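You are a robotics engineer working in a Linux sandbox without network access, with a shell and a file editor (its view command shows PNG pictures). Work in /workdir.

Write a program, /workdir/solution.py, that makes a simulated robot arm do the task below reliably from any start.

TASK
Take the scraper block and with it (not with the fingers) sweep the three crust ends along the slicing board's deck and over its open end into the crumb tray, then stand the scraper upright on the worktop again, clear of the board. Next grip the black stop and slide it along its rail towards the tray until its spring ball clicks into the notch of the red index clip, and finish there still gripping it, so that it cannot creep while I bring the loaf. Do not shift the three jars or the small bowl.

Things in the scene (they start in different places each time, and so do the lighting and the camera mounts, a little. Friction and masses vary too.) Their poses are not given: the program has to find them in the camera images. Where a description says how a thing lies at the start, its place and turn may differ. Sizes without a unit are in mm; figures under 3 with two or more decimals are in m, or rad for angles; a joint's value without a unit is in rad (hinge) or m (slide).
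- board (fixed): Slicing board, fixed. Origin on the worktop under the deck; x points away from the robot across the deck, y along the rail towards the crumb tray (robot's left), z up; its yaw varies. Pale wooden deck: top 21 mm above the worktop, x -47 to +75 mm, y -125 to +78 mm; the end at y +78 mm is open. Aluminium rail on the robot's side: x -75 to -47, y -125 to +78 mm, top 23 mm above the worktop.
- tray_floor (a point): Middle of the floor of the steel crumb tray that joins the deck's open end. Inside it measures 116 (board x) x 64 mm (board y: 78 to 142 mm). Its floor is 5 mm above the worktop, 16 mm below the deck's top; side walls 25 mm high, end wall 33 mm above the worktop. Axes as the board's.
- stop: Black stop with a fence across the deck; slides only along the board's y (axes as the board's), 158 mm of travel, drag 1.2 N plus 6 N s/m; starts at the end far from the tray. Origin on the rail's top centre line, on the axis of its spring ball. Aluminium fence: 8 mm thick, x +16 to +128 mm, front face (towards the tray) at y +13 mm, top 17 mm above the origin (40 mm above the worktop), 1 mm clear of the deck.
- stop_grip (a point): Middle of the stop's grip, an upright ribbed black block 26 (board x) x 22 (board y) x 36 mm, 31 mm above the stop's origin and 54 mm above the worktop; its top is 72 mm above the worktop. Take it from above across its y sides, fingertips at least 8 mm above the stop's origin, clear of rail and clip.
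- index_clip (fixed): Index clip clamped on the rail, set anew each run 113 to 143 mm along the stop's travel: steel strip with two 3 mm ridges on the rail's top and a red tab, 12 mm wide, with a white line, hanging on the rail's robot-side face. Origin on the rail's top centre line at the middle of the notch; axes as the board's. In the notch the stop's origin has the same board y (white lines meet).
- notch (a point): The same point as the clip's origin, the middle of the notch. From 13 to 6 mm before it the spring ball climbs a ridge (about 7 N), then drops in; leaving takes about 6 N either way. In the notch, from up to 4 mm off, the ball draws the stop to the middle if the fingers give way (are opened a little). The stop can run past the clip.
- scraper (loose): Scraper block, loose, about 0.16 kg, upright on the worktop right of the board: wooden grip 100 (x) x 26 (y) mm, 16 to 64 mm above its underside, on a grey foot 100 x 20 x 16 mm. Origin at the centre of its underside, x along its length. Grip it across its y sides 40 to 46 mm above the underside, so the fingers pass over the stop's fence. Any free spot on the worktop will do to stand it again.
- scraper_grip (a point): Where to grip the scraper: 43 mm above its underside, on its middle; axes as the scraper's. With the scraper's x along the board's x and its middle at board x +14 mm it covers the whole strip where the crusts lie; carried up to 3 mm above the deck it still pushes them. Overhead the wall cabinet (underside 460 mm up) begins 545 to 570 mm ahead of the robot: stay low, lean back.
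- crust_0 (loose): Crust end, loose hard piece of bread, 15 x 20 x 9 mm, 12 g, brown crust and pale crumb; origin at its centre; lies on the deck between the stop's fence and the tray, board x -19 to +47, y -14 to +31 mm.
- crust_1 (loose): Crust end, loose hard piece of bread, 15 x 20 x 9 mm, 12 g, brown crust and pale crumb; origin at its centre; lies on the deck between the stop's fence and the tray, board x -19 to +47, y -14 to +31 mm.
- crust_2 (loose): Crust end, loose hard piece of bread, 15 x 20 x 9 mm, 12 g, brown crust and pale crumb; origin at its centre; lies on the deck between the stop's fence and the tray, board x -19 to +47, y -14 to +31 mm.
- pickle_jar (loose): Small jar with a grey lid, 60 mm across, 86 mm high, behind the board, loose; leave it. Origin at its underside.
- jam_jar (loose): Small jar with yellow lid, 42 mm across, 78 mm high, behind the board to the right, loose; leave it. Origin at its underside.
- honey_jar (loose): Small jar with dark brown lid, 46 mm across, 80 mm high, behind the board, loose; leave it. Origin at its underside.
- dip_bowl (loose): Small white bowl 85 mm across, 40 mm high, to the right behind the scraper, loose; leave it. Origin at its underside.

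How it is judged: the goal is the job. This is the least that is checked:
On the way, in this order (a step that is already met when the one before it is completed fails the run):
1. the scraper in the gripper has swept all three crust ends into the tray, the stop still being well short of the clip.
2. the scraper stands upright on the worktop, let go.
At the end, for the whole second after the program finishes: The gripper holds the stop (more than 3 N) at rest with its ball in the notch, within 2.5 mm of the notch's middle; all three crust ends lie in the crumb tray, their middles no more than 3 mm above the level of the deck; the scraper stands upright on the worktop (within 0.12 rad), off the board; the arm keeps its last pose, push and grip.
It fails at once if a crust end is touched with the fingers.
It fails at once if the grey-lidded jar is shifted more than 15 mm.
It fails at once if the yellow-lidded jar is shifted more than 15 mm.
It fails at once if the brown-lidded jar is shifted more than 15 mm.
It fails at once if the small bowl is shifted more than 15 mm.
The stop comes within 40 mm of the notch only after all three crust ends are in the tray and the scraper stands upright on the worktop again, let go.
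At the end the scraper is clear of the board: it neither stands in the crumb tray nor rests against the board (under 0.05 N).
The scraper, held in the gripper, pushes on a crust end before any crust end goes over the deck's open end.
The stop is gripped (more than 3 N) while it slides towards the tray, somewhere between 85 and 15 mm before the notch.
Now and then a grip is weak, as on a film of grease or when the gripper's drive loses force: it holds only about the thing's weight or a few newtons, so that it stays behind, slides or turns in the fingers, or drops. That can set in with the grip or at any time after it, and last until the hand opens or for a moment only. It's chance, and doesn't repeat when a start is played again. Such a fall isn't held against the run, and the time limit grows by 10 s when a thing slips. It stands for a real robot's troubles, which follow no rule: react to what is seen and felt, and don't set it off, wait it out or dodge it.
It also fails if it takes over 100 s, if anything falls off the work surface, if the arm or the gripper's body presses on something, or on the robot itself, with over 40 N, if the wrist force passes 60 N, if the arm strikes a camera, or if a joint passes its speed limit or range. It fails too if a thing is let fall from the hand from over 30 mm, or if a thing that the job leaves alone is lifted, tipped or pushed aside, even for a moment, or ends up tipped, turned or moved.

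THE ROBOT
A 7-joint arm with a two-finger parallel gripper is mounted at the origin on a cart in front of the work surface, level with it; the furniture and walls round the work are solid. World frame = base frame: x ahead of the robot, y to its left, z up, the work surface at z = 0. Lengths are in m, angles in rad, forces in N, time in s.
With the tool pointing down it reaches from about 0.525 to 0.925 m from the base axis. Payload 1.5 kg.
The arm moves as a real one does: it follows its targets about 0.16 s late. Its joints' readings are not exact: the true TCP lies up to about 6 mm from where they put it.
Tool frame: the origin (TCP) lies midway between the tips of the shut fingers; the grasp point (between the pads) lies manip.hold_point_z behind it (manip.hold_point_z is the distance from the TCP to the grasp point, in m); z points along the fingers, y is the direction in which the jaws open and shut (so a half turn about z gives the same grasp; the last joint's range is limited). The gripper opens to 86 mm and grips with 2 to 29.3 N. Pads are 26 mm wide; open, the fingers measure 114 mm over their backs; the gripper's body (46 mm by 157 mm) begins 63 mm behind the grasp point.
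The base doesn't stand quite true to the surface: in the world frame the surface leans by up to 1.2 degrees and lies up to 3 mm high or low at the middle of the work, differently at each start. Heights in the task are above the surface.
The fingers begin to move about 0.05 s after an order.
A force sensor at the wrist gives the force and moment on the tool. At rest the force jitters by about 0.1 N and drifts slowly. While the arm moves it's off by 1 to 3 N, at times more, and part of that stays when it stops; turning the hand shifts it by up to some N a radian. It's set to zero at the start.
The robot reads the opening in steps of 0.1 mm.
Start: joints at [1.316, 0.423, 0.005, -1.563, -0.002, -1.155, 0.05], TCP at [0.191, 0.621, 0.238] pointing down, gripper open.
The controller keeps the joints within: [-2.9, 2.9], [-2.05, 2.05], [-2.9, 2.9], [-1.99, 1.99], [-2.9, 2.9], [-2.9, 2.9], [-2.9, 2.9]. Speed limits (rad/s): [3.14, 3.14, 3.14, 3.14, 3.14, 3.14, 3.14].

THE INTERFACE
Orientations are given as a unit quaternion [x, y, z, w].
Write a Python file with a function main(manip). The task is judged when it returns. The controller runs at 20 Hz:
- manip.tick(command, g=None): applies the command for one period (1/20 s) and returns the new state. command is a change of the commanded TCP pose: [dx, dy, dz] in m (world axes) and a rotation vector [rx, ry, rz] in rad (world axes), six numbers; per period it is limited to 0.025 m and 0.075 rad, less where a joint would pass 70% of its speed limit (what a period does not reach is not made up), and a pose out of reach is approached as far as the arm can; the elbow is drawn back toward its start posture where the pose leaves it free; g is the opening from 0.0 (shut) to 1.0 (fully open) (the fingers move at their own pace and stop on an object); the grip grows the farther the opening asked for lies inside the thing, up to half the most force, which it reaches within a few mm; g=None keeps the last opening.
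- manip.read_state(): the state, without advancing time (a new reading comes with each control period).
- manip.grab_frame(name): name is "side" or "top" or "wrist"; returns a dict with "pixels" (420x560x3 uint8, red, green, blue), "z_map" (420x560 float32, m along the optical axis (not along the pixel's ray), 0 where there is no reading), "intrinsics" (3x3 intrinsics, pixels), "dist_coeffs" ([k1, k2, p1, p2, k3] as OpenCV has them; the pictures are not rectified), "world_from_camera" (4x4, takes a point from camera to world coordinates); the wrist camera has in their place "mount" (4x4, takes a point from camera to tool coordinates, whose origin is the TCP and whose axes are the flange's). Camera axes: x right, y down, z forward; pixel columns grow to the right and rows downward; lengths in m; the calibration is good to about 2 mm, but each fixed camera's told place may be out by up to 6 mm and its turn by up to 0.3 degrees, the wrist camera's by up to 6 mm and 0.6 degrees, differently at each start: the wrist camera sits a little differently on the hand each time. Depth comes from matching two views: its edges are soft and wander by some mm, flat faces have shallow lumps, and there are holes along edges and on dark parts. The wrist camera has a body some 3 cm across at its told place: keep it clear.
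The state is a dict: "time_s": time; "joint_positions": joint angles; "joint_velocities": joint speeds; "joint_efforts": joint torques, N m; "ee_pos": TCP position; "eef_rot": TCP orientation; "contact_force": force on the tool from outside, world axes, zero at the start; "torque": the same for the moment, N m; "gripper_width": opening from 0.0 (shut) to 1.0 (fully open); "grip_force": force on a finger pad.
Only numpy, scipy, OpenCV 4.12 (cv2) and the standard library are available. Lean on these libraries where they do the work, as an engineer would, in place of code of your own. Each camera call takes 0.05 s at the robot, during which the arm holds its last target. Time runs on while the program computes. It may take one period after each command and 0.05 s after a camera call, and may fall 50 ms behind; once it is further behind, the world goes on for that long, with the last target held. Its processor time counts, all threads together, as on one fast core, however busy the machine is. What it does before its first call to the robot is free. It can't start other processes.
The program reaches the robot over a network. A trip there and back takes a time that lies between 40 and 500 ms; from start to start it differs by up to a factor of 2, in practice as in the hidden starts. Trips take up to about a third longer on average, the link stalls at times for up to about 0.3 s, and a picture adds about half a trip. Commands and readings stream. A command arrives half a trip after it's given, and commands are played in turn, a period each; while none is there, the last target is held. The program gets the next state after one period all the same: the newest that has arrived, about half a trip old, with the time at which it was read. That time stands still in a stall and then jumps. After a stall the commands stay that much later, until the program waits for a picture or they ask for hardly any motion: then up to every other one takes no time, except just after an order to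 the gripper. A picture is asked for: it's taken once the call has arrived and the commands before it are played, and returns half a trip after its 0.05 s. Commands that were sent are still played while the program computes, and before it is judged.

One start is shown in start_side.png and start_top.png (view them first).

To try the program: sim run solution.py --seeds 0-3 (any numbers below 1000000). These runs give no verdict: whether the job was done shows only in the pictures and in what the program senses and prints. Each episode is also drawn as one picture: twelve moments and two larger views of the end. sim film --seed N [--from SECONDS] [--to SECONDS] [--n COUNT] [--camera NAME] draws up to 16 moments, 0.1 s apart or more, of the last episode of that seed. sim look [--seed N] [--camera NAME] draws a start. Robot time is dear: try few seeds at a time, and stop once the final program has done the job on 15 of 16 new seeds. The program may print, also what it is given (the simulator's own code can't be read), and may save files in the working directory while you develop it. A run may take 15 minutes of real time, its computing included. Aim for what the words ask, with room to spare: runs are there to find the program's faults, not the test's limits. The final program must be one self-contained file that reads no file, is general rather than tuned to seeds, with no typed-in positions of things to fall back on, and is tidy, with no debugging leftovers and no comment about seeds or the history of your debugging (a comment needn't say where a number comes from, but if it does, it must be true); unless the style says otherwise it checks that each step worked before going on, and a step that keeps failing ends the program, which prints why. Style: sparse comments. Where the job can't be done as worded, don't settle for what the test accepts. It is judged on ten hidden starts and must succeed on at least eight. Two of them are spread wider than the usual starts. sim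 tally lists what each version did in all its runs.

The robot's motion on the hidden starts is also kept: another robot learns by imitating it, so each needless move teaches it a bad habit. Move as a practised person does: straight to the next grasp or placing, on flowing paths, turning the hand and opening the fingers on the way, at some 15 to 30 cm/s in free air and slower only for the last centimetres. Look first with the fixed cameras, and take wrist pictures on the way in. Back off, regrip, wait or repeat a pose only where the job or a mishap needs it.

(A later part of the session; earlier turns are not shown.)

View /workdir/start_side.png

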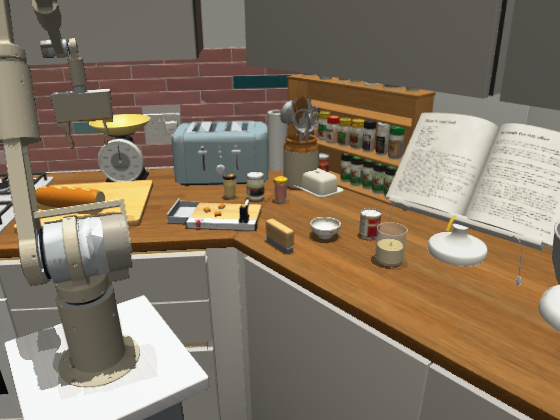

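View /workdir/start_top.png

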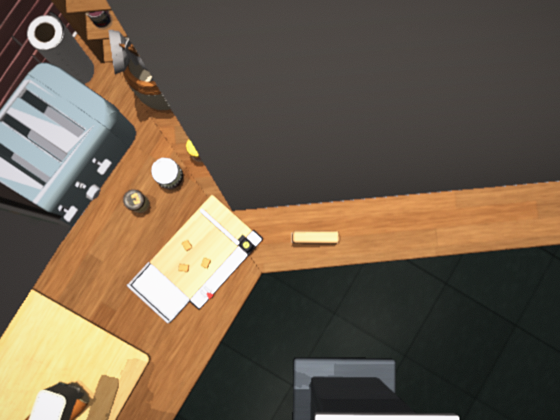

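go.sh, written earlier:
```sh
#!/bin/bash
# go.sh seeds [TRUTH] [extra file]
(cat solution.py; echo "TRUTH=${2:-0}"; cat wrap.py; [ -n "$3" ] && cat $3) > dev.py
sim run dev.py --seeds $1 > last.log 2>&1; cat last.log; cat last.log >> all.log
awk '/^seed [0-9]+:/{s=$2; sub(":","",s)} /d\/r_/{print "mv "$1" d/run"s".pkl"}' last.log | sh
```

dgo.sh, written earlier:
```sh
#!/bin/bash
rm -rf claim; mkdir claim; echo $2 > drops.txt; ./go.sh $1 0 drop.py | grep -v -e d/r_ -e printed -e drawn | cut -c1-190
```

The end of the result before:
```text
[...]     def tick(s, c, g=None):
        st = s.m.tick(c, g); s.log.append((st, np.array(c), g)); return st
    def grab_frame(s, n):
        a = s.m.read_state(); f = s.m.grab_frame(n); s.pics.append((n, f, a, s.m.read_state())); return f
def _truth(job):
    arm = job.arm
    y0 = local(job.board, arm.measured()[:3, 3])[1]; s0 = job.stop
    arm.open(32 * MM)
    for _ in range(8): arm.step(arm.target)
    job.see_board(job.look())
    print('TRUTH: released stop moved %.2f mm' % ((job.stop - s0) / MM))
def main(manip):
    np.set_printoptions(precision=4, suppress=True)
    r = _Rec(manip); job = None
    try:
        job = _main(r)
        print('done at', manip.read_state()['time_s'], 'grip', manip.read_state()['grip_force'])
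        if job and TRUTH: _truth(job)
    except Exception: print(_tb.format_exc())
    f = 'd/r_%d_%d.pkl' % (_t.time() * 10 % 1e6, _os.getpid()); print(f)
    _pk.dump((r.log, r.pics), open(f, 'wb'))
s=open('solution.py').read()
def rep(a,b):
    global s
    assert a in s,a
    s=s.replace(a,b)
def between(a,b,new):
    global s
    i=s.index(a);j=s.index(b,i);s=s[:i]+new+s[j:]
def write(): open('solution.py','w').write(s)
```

```bash
cd /workdir && ./dgo.sh 14-15 "0.6 0.9"
```

```text
seed 14: ran (54.09 s, 1.21 s of it while the program computed)
  peaks (forces smoothed over 0.04 s; joint_speed as a share of its limit): {'wrist_N': 16.7, 'joint_speed': 0.48}
    DROP after 0.6
    scraper [ 0.5438  0.0395 -0.0012] -94.64200195823503 0.998019801980198 0.0953280609249467 0.024371130069247404
    hits [3, 3, 3, 3, 3]
    dropping at 6.9167 [0.5404 0.048  0.0533]
    Trying again: the grip was lost.
    scraper [ 0.5949  0.1456 -0.0383] -107.55601718871247 0.5463320463320464 0.09620331210560423 0.04476013438071924
    fallen [0.5581 0.1572 0.0117] [72.8478  0.0319 90.0111] 0.9961389961389961 [np.float64(0.5424710424710425), np.float64(0.9961389961389961), np.float64(0.9961389961389961)] 0.096203312105
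    The scraper has fallen over: standing it up.
    hits [np.int64(65), np.int64(33), np.int64(79), np.int64(8), 3, np.int64(73), np.int64(36), np.int64(63), np.int64(39), np.int64(79), np.int64(14), np.int64(4), np.int64(69), np.int64(35
    scraper [ 0.5426 -0.041  -0.038 ] -90.57336128348882 0.5314285714285715 0.09454053649997343 0.045449441559736625
    fallen [ 0.504  -0.0409  0.0121] [89.7962  0.0585 90.0414] 0.9980952380952381 [np.float64(0.5276190476190477), np.float64(0.9980952380952381), np.float64(0.9980952380952381)] 0.094540536
    The scraper has fallen over: standing it up.
    hits [3, 3, 3, 3, 3, 3, 3, 3, 3, 3, 3, 3, 3, 3]
    scraper [ 0.536   0.0231 -0.0006] -90.7635727502841 0.998015873015873 0.09635755835923138 0.02422427924633186
    hits [3, 3, 3, 3, 3]
    held [ 1.4125  0.     -1.1165] 0.6363623806884379 1.0
    board [ 0.5093  0.4018 -0.0021] 62.90062011210375 -0.002103893039893747 -0.08427691572904586 crusts -0.020390423 0.05638792 -0.02896319 1509
    held [ 0.0241  0.     -0.0045] 0.008167358782490117 1.0
    standing top 0.6298481700836099
    board [ 0.5093  0.4018 -0.002 ] 63.192718279327835 -0.002078205307322587 -0.0842321444451809 0.03200864405969495
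    end -0.328319028414438 2.8699048
    Done: the stop is held in the notch.
    done at 52.7333 grip 14.652758985757828
seed 15: ran (50.18 s, 1.03 s of it while the program computed)
  peaks (forces smoothed over 0.04 s; joint_speed as a share of its limit): {'wrist_N': 14.86, 'joint_speed': 0.52}
    DROP after 0.9
    scraper [ 0.5254  0.0188 -0.0029] 108.14846268017709 0.9980314960629921 0.09651070472989459 0.024674578458352303
    hits [3, 3, 3, 3, 3]
    dropping at 6.9 [0.5257 0.0625 0.0735]
    Trying again: the grip was lost.
    scraper [ 0.4908  0.2019 -0.0403] -102.5236411003543 0.5861386138613861 0.0966896019413776 0.051449422832393454
    fallen [0.526  0.19   0.0099] [-108.0529    0.0335   90.0357] 1.0 [np.float64(0.5762376237623762), np.float64(1.0), np.float64(1.0)] 0.0966896019413776 0.051449422832393454
    The scraper has fallen over: standing it up.
    hits [3, 3, 3, 3, 3, 3, 3, 3, 3, 3, 3, 3, 3, 3]
    scraper [ 0.5356  0.0232 -0.0026] -90.61252723235741 0.9960238568588469 0.0962272187935635 0.02442567600575818
    hits [3, 3, 3, 3, 3]
    held [ 1.2877  0.     -0.9922] 0.6230262696272794 1.0
    board [ 0.4905  0.3944 -0.0038] 48.98161009248624 -0.0038218403266066254 -0.09030291402339935 crusts -0.0239867 0.059818055 -0.0073793316 1489
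    held [-0.0489 -0.      0.0015] 0.05806974535347843 1.0
    standing top 0.793263850237731
    board [ 0.4899  0.3945 -0.004 ] 49.2096572570939 -0.00395077886468926 -0.09054457584023476 0.020339713229049164
    end -0.4528064263948986 3.068821
    Done: the stop is held in the notch.
    done at 48.8417 grip 14.64986577630043
2 run
```

```bash
cd /workdir && tail -5 last.log; grep drawn last.log; sim film --seed 15 --from 8 --to 34 --n 16 --camera side
```

```text
    done at 48.8417 grip 14.64986577630043
    d/r_163658_3248.pkl
seed 14 drawn, picture: /workdir/pics/film_48_14.png
seed 15 drawn, picture: /workdir/pics/film_48_15.png
2 run
seed 14 drawn, picture: /workdir/pics/film_48_14.png
seed 15 drawn, picture: /workdir/pics/film_48_15.png
picture: /workdir/pics/part_1_15.png
```

View /workdir/pics/part_1_15.png

View /workdir/pics/film_48_14.png

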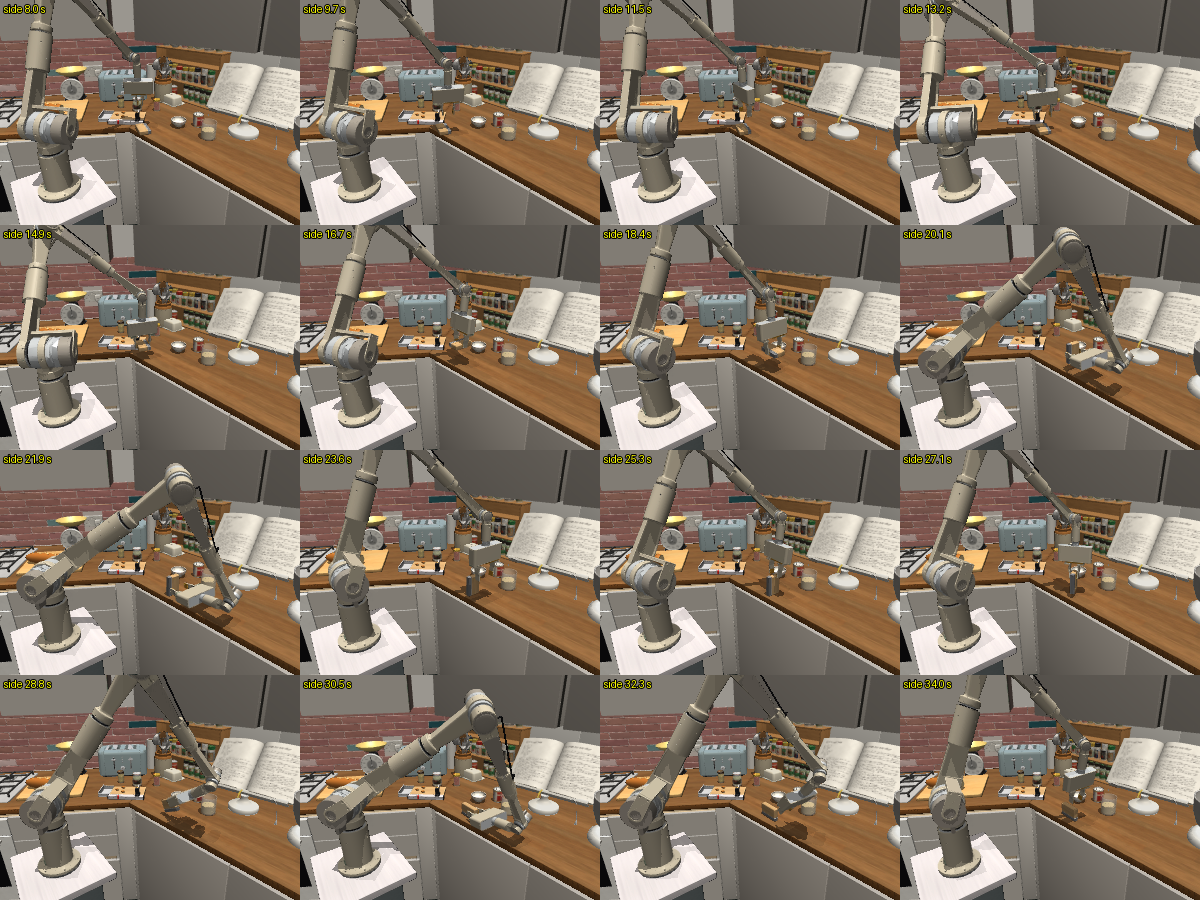

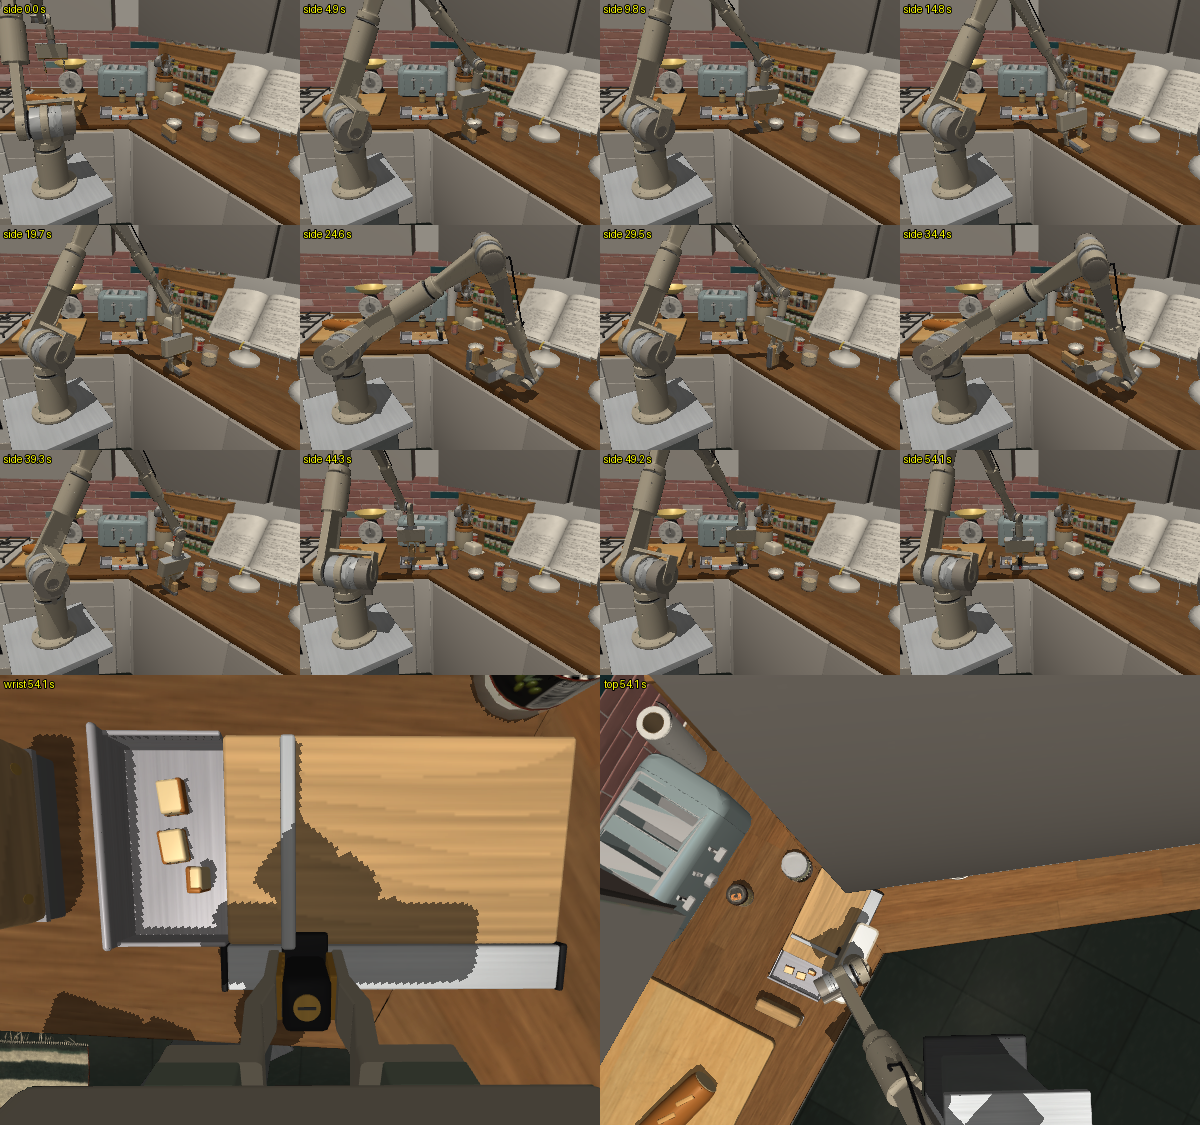

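```bash
cd /workdir && ./dgo.sh 17 "2.9"; ./dgo.sh 19 "6.0"; ./dgo.sh 12 "0.05"
```

```text
seed 17: ran (23.33 s, 0.69 s of it while the program computed)
  peaks (forces smoothed over 0.04 s; joint_speed as a share of its limit): {'wrist_N': 29.46, 'joint_speed': 0.44}
    DROP after 2.9
    scraper [ 0.5121  0.0843 -0.0008] 90.8688784750236 0.9980806142034548 0.09522818874806906 0.024475239327169773
    hits [3, 3, 3, 3, 3]
    held [ 0.727  -0.     -0.1755] 0.5909591759457441 1.0
    board [ 0.4867  0.4134 -0.0013] 54.42581442848299 -0.001390824566423139 -0.08626831361651421 crusts -0.022743024 0.046953797 -0.038949568 1492
    dropping at 8.7917 [0.5361 0.3607 0.1138]
    held [ 11.3367   0.     -15.3163] 1.0275273108000356 1.0
    The grip on the scraper is weak: setting it down to grip it anew.
    standing top 0.7279429823185342
    board [ 0.4864  0.4133 -0.0013] 54.672710709393684 -0.0013546701435083177 -0.08646689617633821 0.027202366974689814
    end -0.0618025181077439 3.1142936
    Done: the stop is held in the notch.
    done at 21.9667 grip 14.65258464217186
1 run
seed 19: ran (20.87 s, 0.69 s of it while the program computed)
  peaks (forces smoothed over 0.04 s; joint_speed as a share of its limit): {'wrist_N': 22.93, 'joint_speed': 0.44}
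    DROP after 6.0
    scraper [ 0.5048  0.0712 -0.0003] 94.69002131193015 1.0 0.09732531209644958 0.02425398871541412
    hits [3, 3, 3, 3, 3]
    held [ 1.2553  0.     -0.2801] 0.6327771932756073 1.0
    board [ 0.4897  0.425  -0.001 ] 49.11983611392891 -0.0010200626073674289 -0.08672212624549866 crusts -0.03270464 0.034571804 -0.033701967 1419
    held [-0.1399  0.     -0.0112] 0.05056106233405553 1.0
    dropping at 11.9167 [0.3946 0.577  0.0788]
    standing top 0.6891830602796188
    board [ 0.4884  0.4253 -0.0012] 49.48610216305566 -0.0011988454084495342 -0.08711494171619416 0.03731023146269237
    end -0.37404373345290703 2.9102156
    Done: the stop is held in the notch.
    done at 19.5333 grip 14.650830924510956
1 run
seed 12: ran (23.05 s, 0.7 s of it while the program computed)
  peaks (forces smoothed over 0.04 s; joint_speed as a share of its limit): {'wrist_N': 15.94, 'joint_speed': 0.31}
    DROP after 0.05
    scraper [ 0.5309  0.0266 -0.005 ] -105.47245789762671 1.0 0.0958621912849944 0.02436522046559808
    hits [3, 3, 3, 3, 3]
    dropping at 6.25 [0.5311 0.0292 0.0311]
    The grip on the scraper is weak: setting it down to grip it anew.
    held [1.5038 0.     0.3527] 0.6251313880032844 1.0
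    board [ 0.4643  0.4365 -0.006 ] 51.29309380097115 -0.005988654853910146 -0.09450535514950753 crusts -0.010171127 0.05689307 -0.03402016 1548
    held [ 0.0633  0.     -0.0624] 0.11934238692897735 1.0
    standing top 0.7117361104779248
    board [ 0.4636  0.4365 -0.0059] 51.39458438280345 -0.005865669344464682 -0.09499858507514 0.022624544639179123
    end -0.017377961465732394 3.25628
    Done: the stop is held in the notch.
    done at 21.7083 grip 14.666129350662231
1 run
```

```bash
cd /workdir && cat > gf.py <<'E'
import pickle,sys,numpy as np
for s in sys.argv[1:]:
    log,_=pickle.load(open(f'd/run{s}.pkl','rb'))
    g=np.array([l[2] if l[2] is not None else np.nan for l in log])*86
    f=np.array([l[0]['grip_force'] for l in log])
    i=np.where((g>20)&(g<22.5))[0]
    print(s,np.round(f[i[0]:i[-1]+8],1).tolist())
E
python3 gf.py 8 9 10 11 41 12 14 15 17 19
```

```bash
cd /workdir && cat off.py; cat replay.py; sim tally | tail -30
```

```text
8 [14.7, 14.7, 14.7, 14.7, 14.7, 12.6, 9.6, 9.9, 10.8, 11.5, 11.3, 11.1, 10.9, 10.6, 10.2, 9.8, 9.5, 9.3, 9.0, 8.8, 8.8, 8.5, 8.0, 7.4, 6.8, 6.2, 5.8, 5.5, 5.5, 5.6, 5.8, 7.5, 9.0, 10.4, 10.9, 10.6, 10.0, 9.6, 9.1, 8.8, 8.2, 7.4, 6.7, 6.3, 6.1, 6.1, 6.1, 6.1, 6.5, 6.5, 6.5, 6.7, 6.9, 14.6, 14.6, 14.6]
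9 [14.6, 14.6, 14.6, 14.6, 8.4, 8.3, 8.5, 9.4, 10.0, 9.9, 9.6, 9.1, 8.5, 8.4, 8.2, 8.1, 8.1, 8.0, 7.9, 7.9, 7.7, 7.6, 7.5, 7.3, 7.3, 7.2, 7.1, 7.2, 7.2, 7.3, 7.4, 9.2, 10.2, 10.8, 10.1, 9.6, 9.0, 8.5, 7.6, 7.2, 6.7, 6.1, 6.1, 6.4, 6.6, 6.6, 6.9, 14.7, 14.7, 14.7, 14.7]
10 [14.6, 14.6, 14.6, 8.8, 7.1, 7.2, 7.0, 6.8, 7.0, 7.1, 7.1, 7.2, 7.1, 7.2, 7.2, 7.2, 7.3, 7.3, 7.4, 7.5, 7.6, 7.7, 7.7, 7.8, 7.8, 8.3, 9.2, 9.6, 9.2, 8.2, 7.7, 7.4, 7.5, 7.6, 7.6, 7.6, 7.6, 7.7, 14.6, 14.7, 14.7, 14.7]
11 [14.6, 14.6, 14.6, 14.6, 9.5, 7.8, 7.8, 7.8, 7.6, 7.7, 7.4, 7.5, 7.8, 7.9, 7.8, 7.7, 7.6, 7.6, 7.5, 7.4, 7.4, 7.3, 7.2, 7.0, 7.0, 7.1, 7.2, 7.3, 7.5, 7.6, 7.7, 7.8, 7.8, 8.4, 9.2, 9.7, 10.6, 10.5, 9.5, 8.6, 8.1, 7.7, 7.8, 7.7, 7.5, 7.4, 7.4, 7.5, 14.7, 14.7, 14.7]
41 [14.6, 14.6, 14.6, 12.4, 9.3, 9.1, 9.3, 10.5, 10.3, 10.1, 9.7, 9.1, 9.0, 8.9, 8.9, 8.7, 8.5, 8.2, 8.3, 8.2, 8.0, 8.0, 7.8, 7.8, 7.8, 7.7, 7.8, 7.8, 7.8, 9.4, 10.4, 10.7, 10.5, 9.5, 8.6, 7.7, 7.2, 6.7, 6.3, 6.3, 6.6, 6.6, 6.7, 6.9, 7.0, 14.6, 14.6, 14.6, 0.0]
12 [14.7, 14.7, 14.7, 14.7, 8.5, 8.4, 8.7, 8.4, 8.6, 8.8, 8.7, 8.5, 8.3, 8.0, 7.7, 7.6, 7.4, 7.3, 7.2, 7.2, 7.2, 7.1, 7.0, 6.9, 6.9, 7.0, 7.0, 7.1, 8.6, 9.7, 9.9, 9.3, 8.5, 7.6, 6.6, 6.3, 7.1, 7.2, 7.4, 7.7]
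14 [14.7, 14.7, 14.7, 14.7, 11.2, 9.6, 9.8, 10.7, 10.4, 10.6, 10.6, 10.2, 10.0, 9.7, 9.5, 9.2, 9.0, 8.8, 8.4, 8.0, 7.6, 7.2, 6.7, 6.5, 6.4, 6.4, 6.5, 6.6, 6.7, 8.2, 9.7, 10.3, 9.9, 9.3, 9.0, 8.3, 7.5, 6.8, 6.4, 6.2, 6.1, 6.1, 6.1, 6.2]
15 [14.6, 14.6, 14.6, 14.6, 7.8, 7.6, 7.9, 7.5, 7.6, 7.6, 7.5, 7.4, 7.3, 7.3, 7.3, 7.4, 7.5, 7.4, 7.4, 7.4, 7.4, 7.3, 7.4, 7.4, 7.5, 7.6, 7.6, 8.3, 9.7, 10.1, 9.8, 9.2, 8.5, 7.6, 7.1, 6.9, 6.9, 6.9, 7.0, 7.1, 7.2]
17 [14.6, 14.6, 14.6, 14.6, 9.2, 8.8, 9.1, 9.1, 9.3, 9.5, 9.4, 9.3, 9.1, 9.0, 8.6, 8.4, 8.1, 7.8, 7.5, 7.4, 7.2, 6.9, 6.7, 6.7, 6.7, 6.8, 6.9, 7.1, 8.6, 9.8, 10.3, 10.1, 9.1, 8.8, 8.0, 7.4, 6.6, 6.3, 6.2, 6.3, 6.5]
19 [14.7, 14.7, 14.7, 8.4, 7.6, 7.9, 7.4, 7.7, 8.0, 8.2, 8.1, 8.1, 7.9, 7.7, 7.5, 7.4, 7.3, 7.3, 7.3, 7.3, 7.3, 7.2, 7.0, 7.1, 7.2, 7.4, 7.5, 7.6, 8.1, 9.1, 10.1, 10.7, 10.3, 9.2, 8.1, 7.4, 6.6, 6.5, 6.9, 6.9, 7.0, 14.6]
```

```text
import time
from tools import load,heat,save,grid
import solution as S, numpy as np, cv2
np.set_printoptions(precision=3,suppress=True,linewidth=200)
class M:
    hold_point_z=.0115
    def __init__(s,d):s.d=d
    def read_state(s):return s.d['s']
    def grab_frame(s,n):return s.d[n]
ims=[]
for i in list(range(10))+[20,25,34,41]:
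    d=load(i);S.View.rays.clear();t=time.process_time();j=S.Job(M(d));t=time.process_time()-t
    E=j.mount@np.linalg.inv(d['wrist']['mount'])
    print(i,'%.2f'%t,E[:3,3]*1e3,'%.2f'%np.degrees(S.yaw_of(E)),j.board[:2,3],round(np.degrees(S.yaw_of(j.board))),j.scraper[:2,3],round(np.degrees(S.yaw_of(j.scraper))),None if j.spot is None else j.spot[:2,3],None if j.station is None else j.station[:2,3])
    im=cv2.resize(heat(np.nan_to_num(j.furniture.z),-.01,.09,np.isfinite(j.furniture.z)),None,fx=2,fy=2,interpolation=0)
    def box(T,x0,x1,y0,y1):
        p=S.apply(T,np.array([[x0,y0,0],[x1,y0,0],[x1,y1,0],[x0,y1,0]])/1e3)[:,:2]
        cv2.polylines(im,[np.rint(((p-j.furniture.corner)/j.furniture.cell*2+.5)[:,::-1]).astype(np.int32)],True,(255,255,255))
    box(j.board,-75,75,-125,143);box(j.scraper,-50,50,-13,13)
    if j.spot is not None:box(j.board@j.spot,-50,50,-13,13)
    ims.append(im[:,90:])
save('h',grid(ims,4))
import sys,pickle,traceback,numpy as np
import solution as S
np.set_printoptions(precision=4,suppress=True,linewidth=200)
class M:
    hold_point_z=.0115
    def __init__(s,n):
        s.log,s.pics=pickle.load(open(f'd/run{n}.pkl','rb'));s.i=s.k=0;s.s=s.pics[0][2]
    def read_state(s):return s.s
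    def tick(s,*a):
        if s.i<len(s.log) and(s.k>=len(s.pics) or s.log[s.i][0]['time_s']<=s.pics[s.k][2]['time_s']): s.s=s.log[s.i][0];s.i+=1
        return s.s
    def grab_frame(s,n):
        while s.pics[s.k][0]!=n:s.k+=1
        _,f,a,s.s=s.pics[s.k];s.k+=1
        while s.i<len(s.log) and s.log[s.i][0]['time_s']<=a['time_s']:s.i+=1
        return f
version 1, probe.py: 1 runs, on seeds 0; peak wrist force 0 N, highest fall 0 mm, largest shift of a thing to be left alone 0 mm
version 2, probe.py: 13 runs, on seeds 1-9,20,25,34,41; peak wrist force 0 N, highest fall 0 mm, largest shift of a thing to be left alone 0 mm
version 3, explore.py: 1 runs, on seeds 1; peak wrist force 1 N, highest fall 0 mm, largest shift of a thing to be left alone 0 mm
version 4, dev.py: 1 runs, on seeds 1; peak wrist force 19 N, highest fall 5 mm, largest shift of a thing to be left alone 0 mm
version 5, dev.py: 2 runs, on seeds 0-1; peak wrist force 15 N, highest fall 5 mm, largest shift of a thing to be left alone 0 mm
version 6, dev.py: 8 runs, on seeds 2-9; peak wrist force 31 N, highest fall 6 mm, largest shift of a thing to be left alone 0 mm
version 7, dev.py: 1 runs, on seeds 4; peak wrist force 28 N, highest fall 0 mm, largest shift of a thing to be left alone 0 mm
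version 8, dev.py: 2 runs, on seeds 4-5; peak wrist force 16 N, highest fall 0 mm, largest shift of a thing to be left alone 0 mm
version 9, dev.py: 4 runs, on seeds 7-9,41; peak wrist force 18 N, highest fall 6 mm, largest shift of a thing to be left alone 0 mm
version 10, dev.py: 5 runs, on seeds 8-11,41; peak wrist force 18 N, highest fall 5 mm, largest shift of a thing to be left alone 0 mm
version 11, dev.py: 8 runs, on seeds 12-19; peak wrist force 45 N, highest fall 40 mm, largest shift of a thing to be left alone 12 mm
version 12, dev.py: 5 runs, on seeds 12,14-15,17,19; peak wrist force 30 N, highest fall 38 mm, largest shift of a thing to be left alone 10 mm
The program as it stands hasn't run.
```

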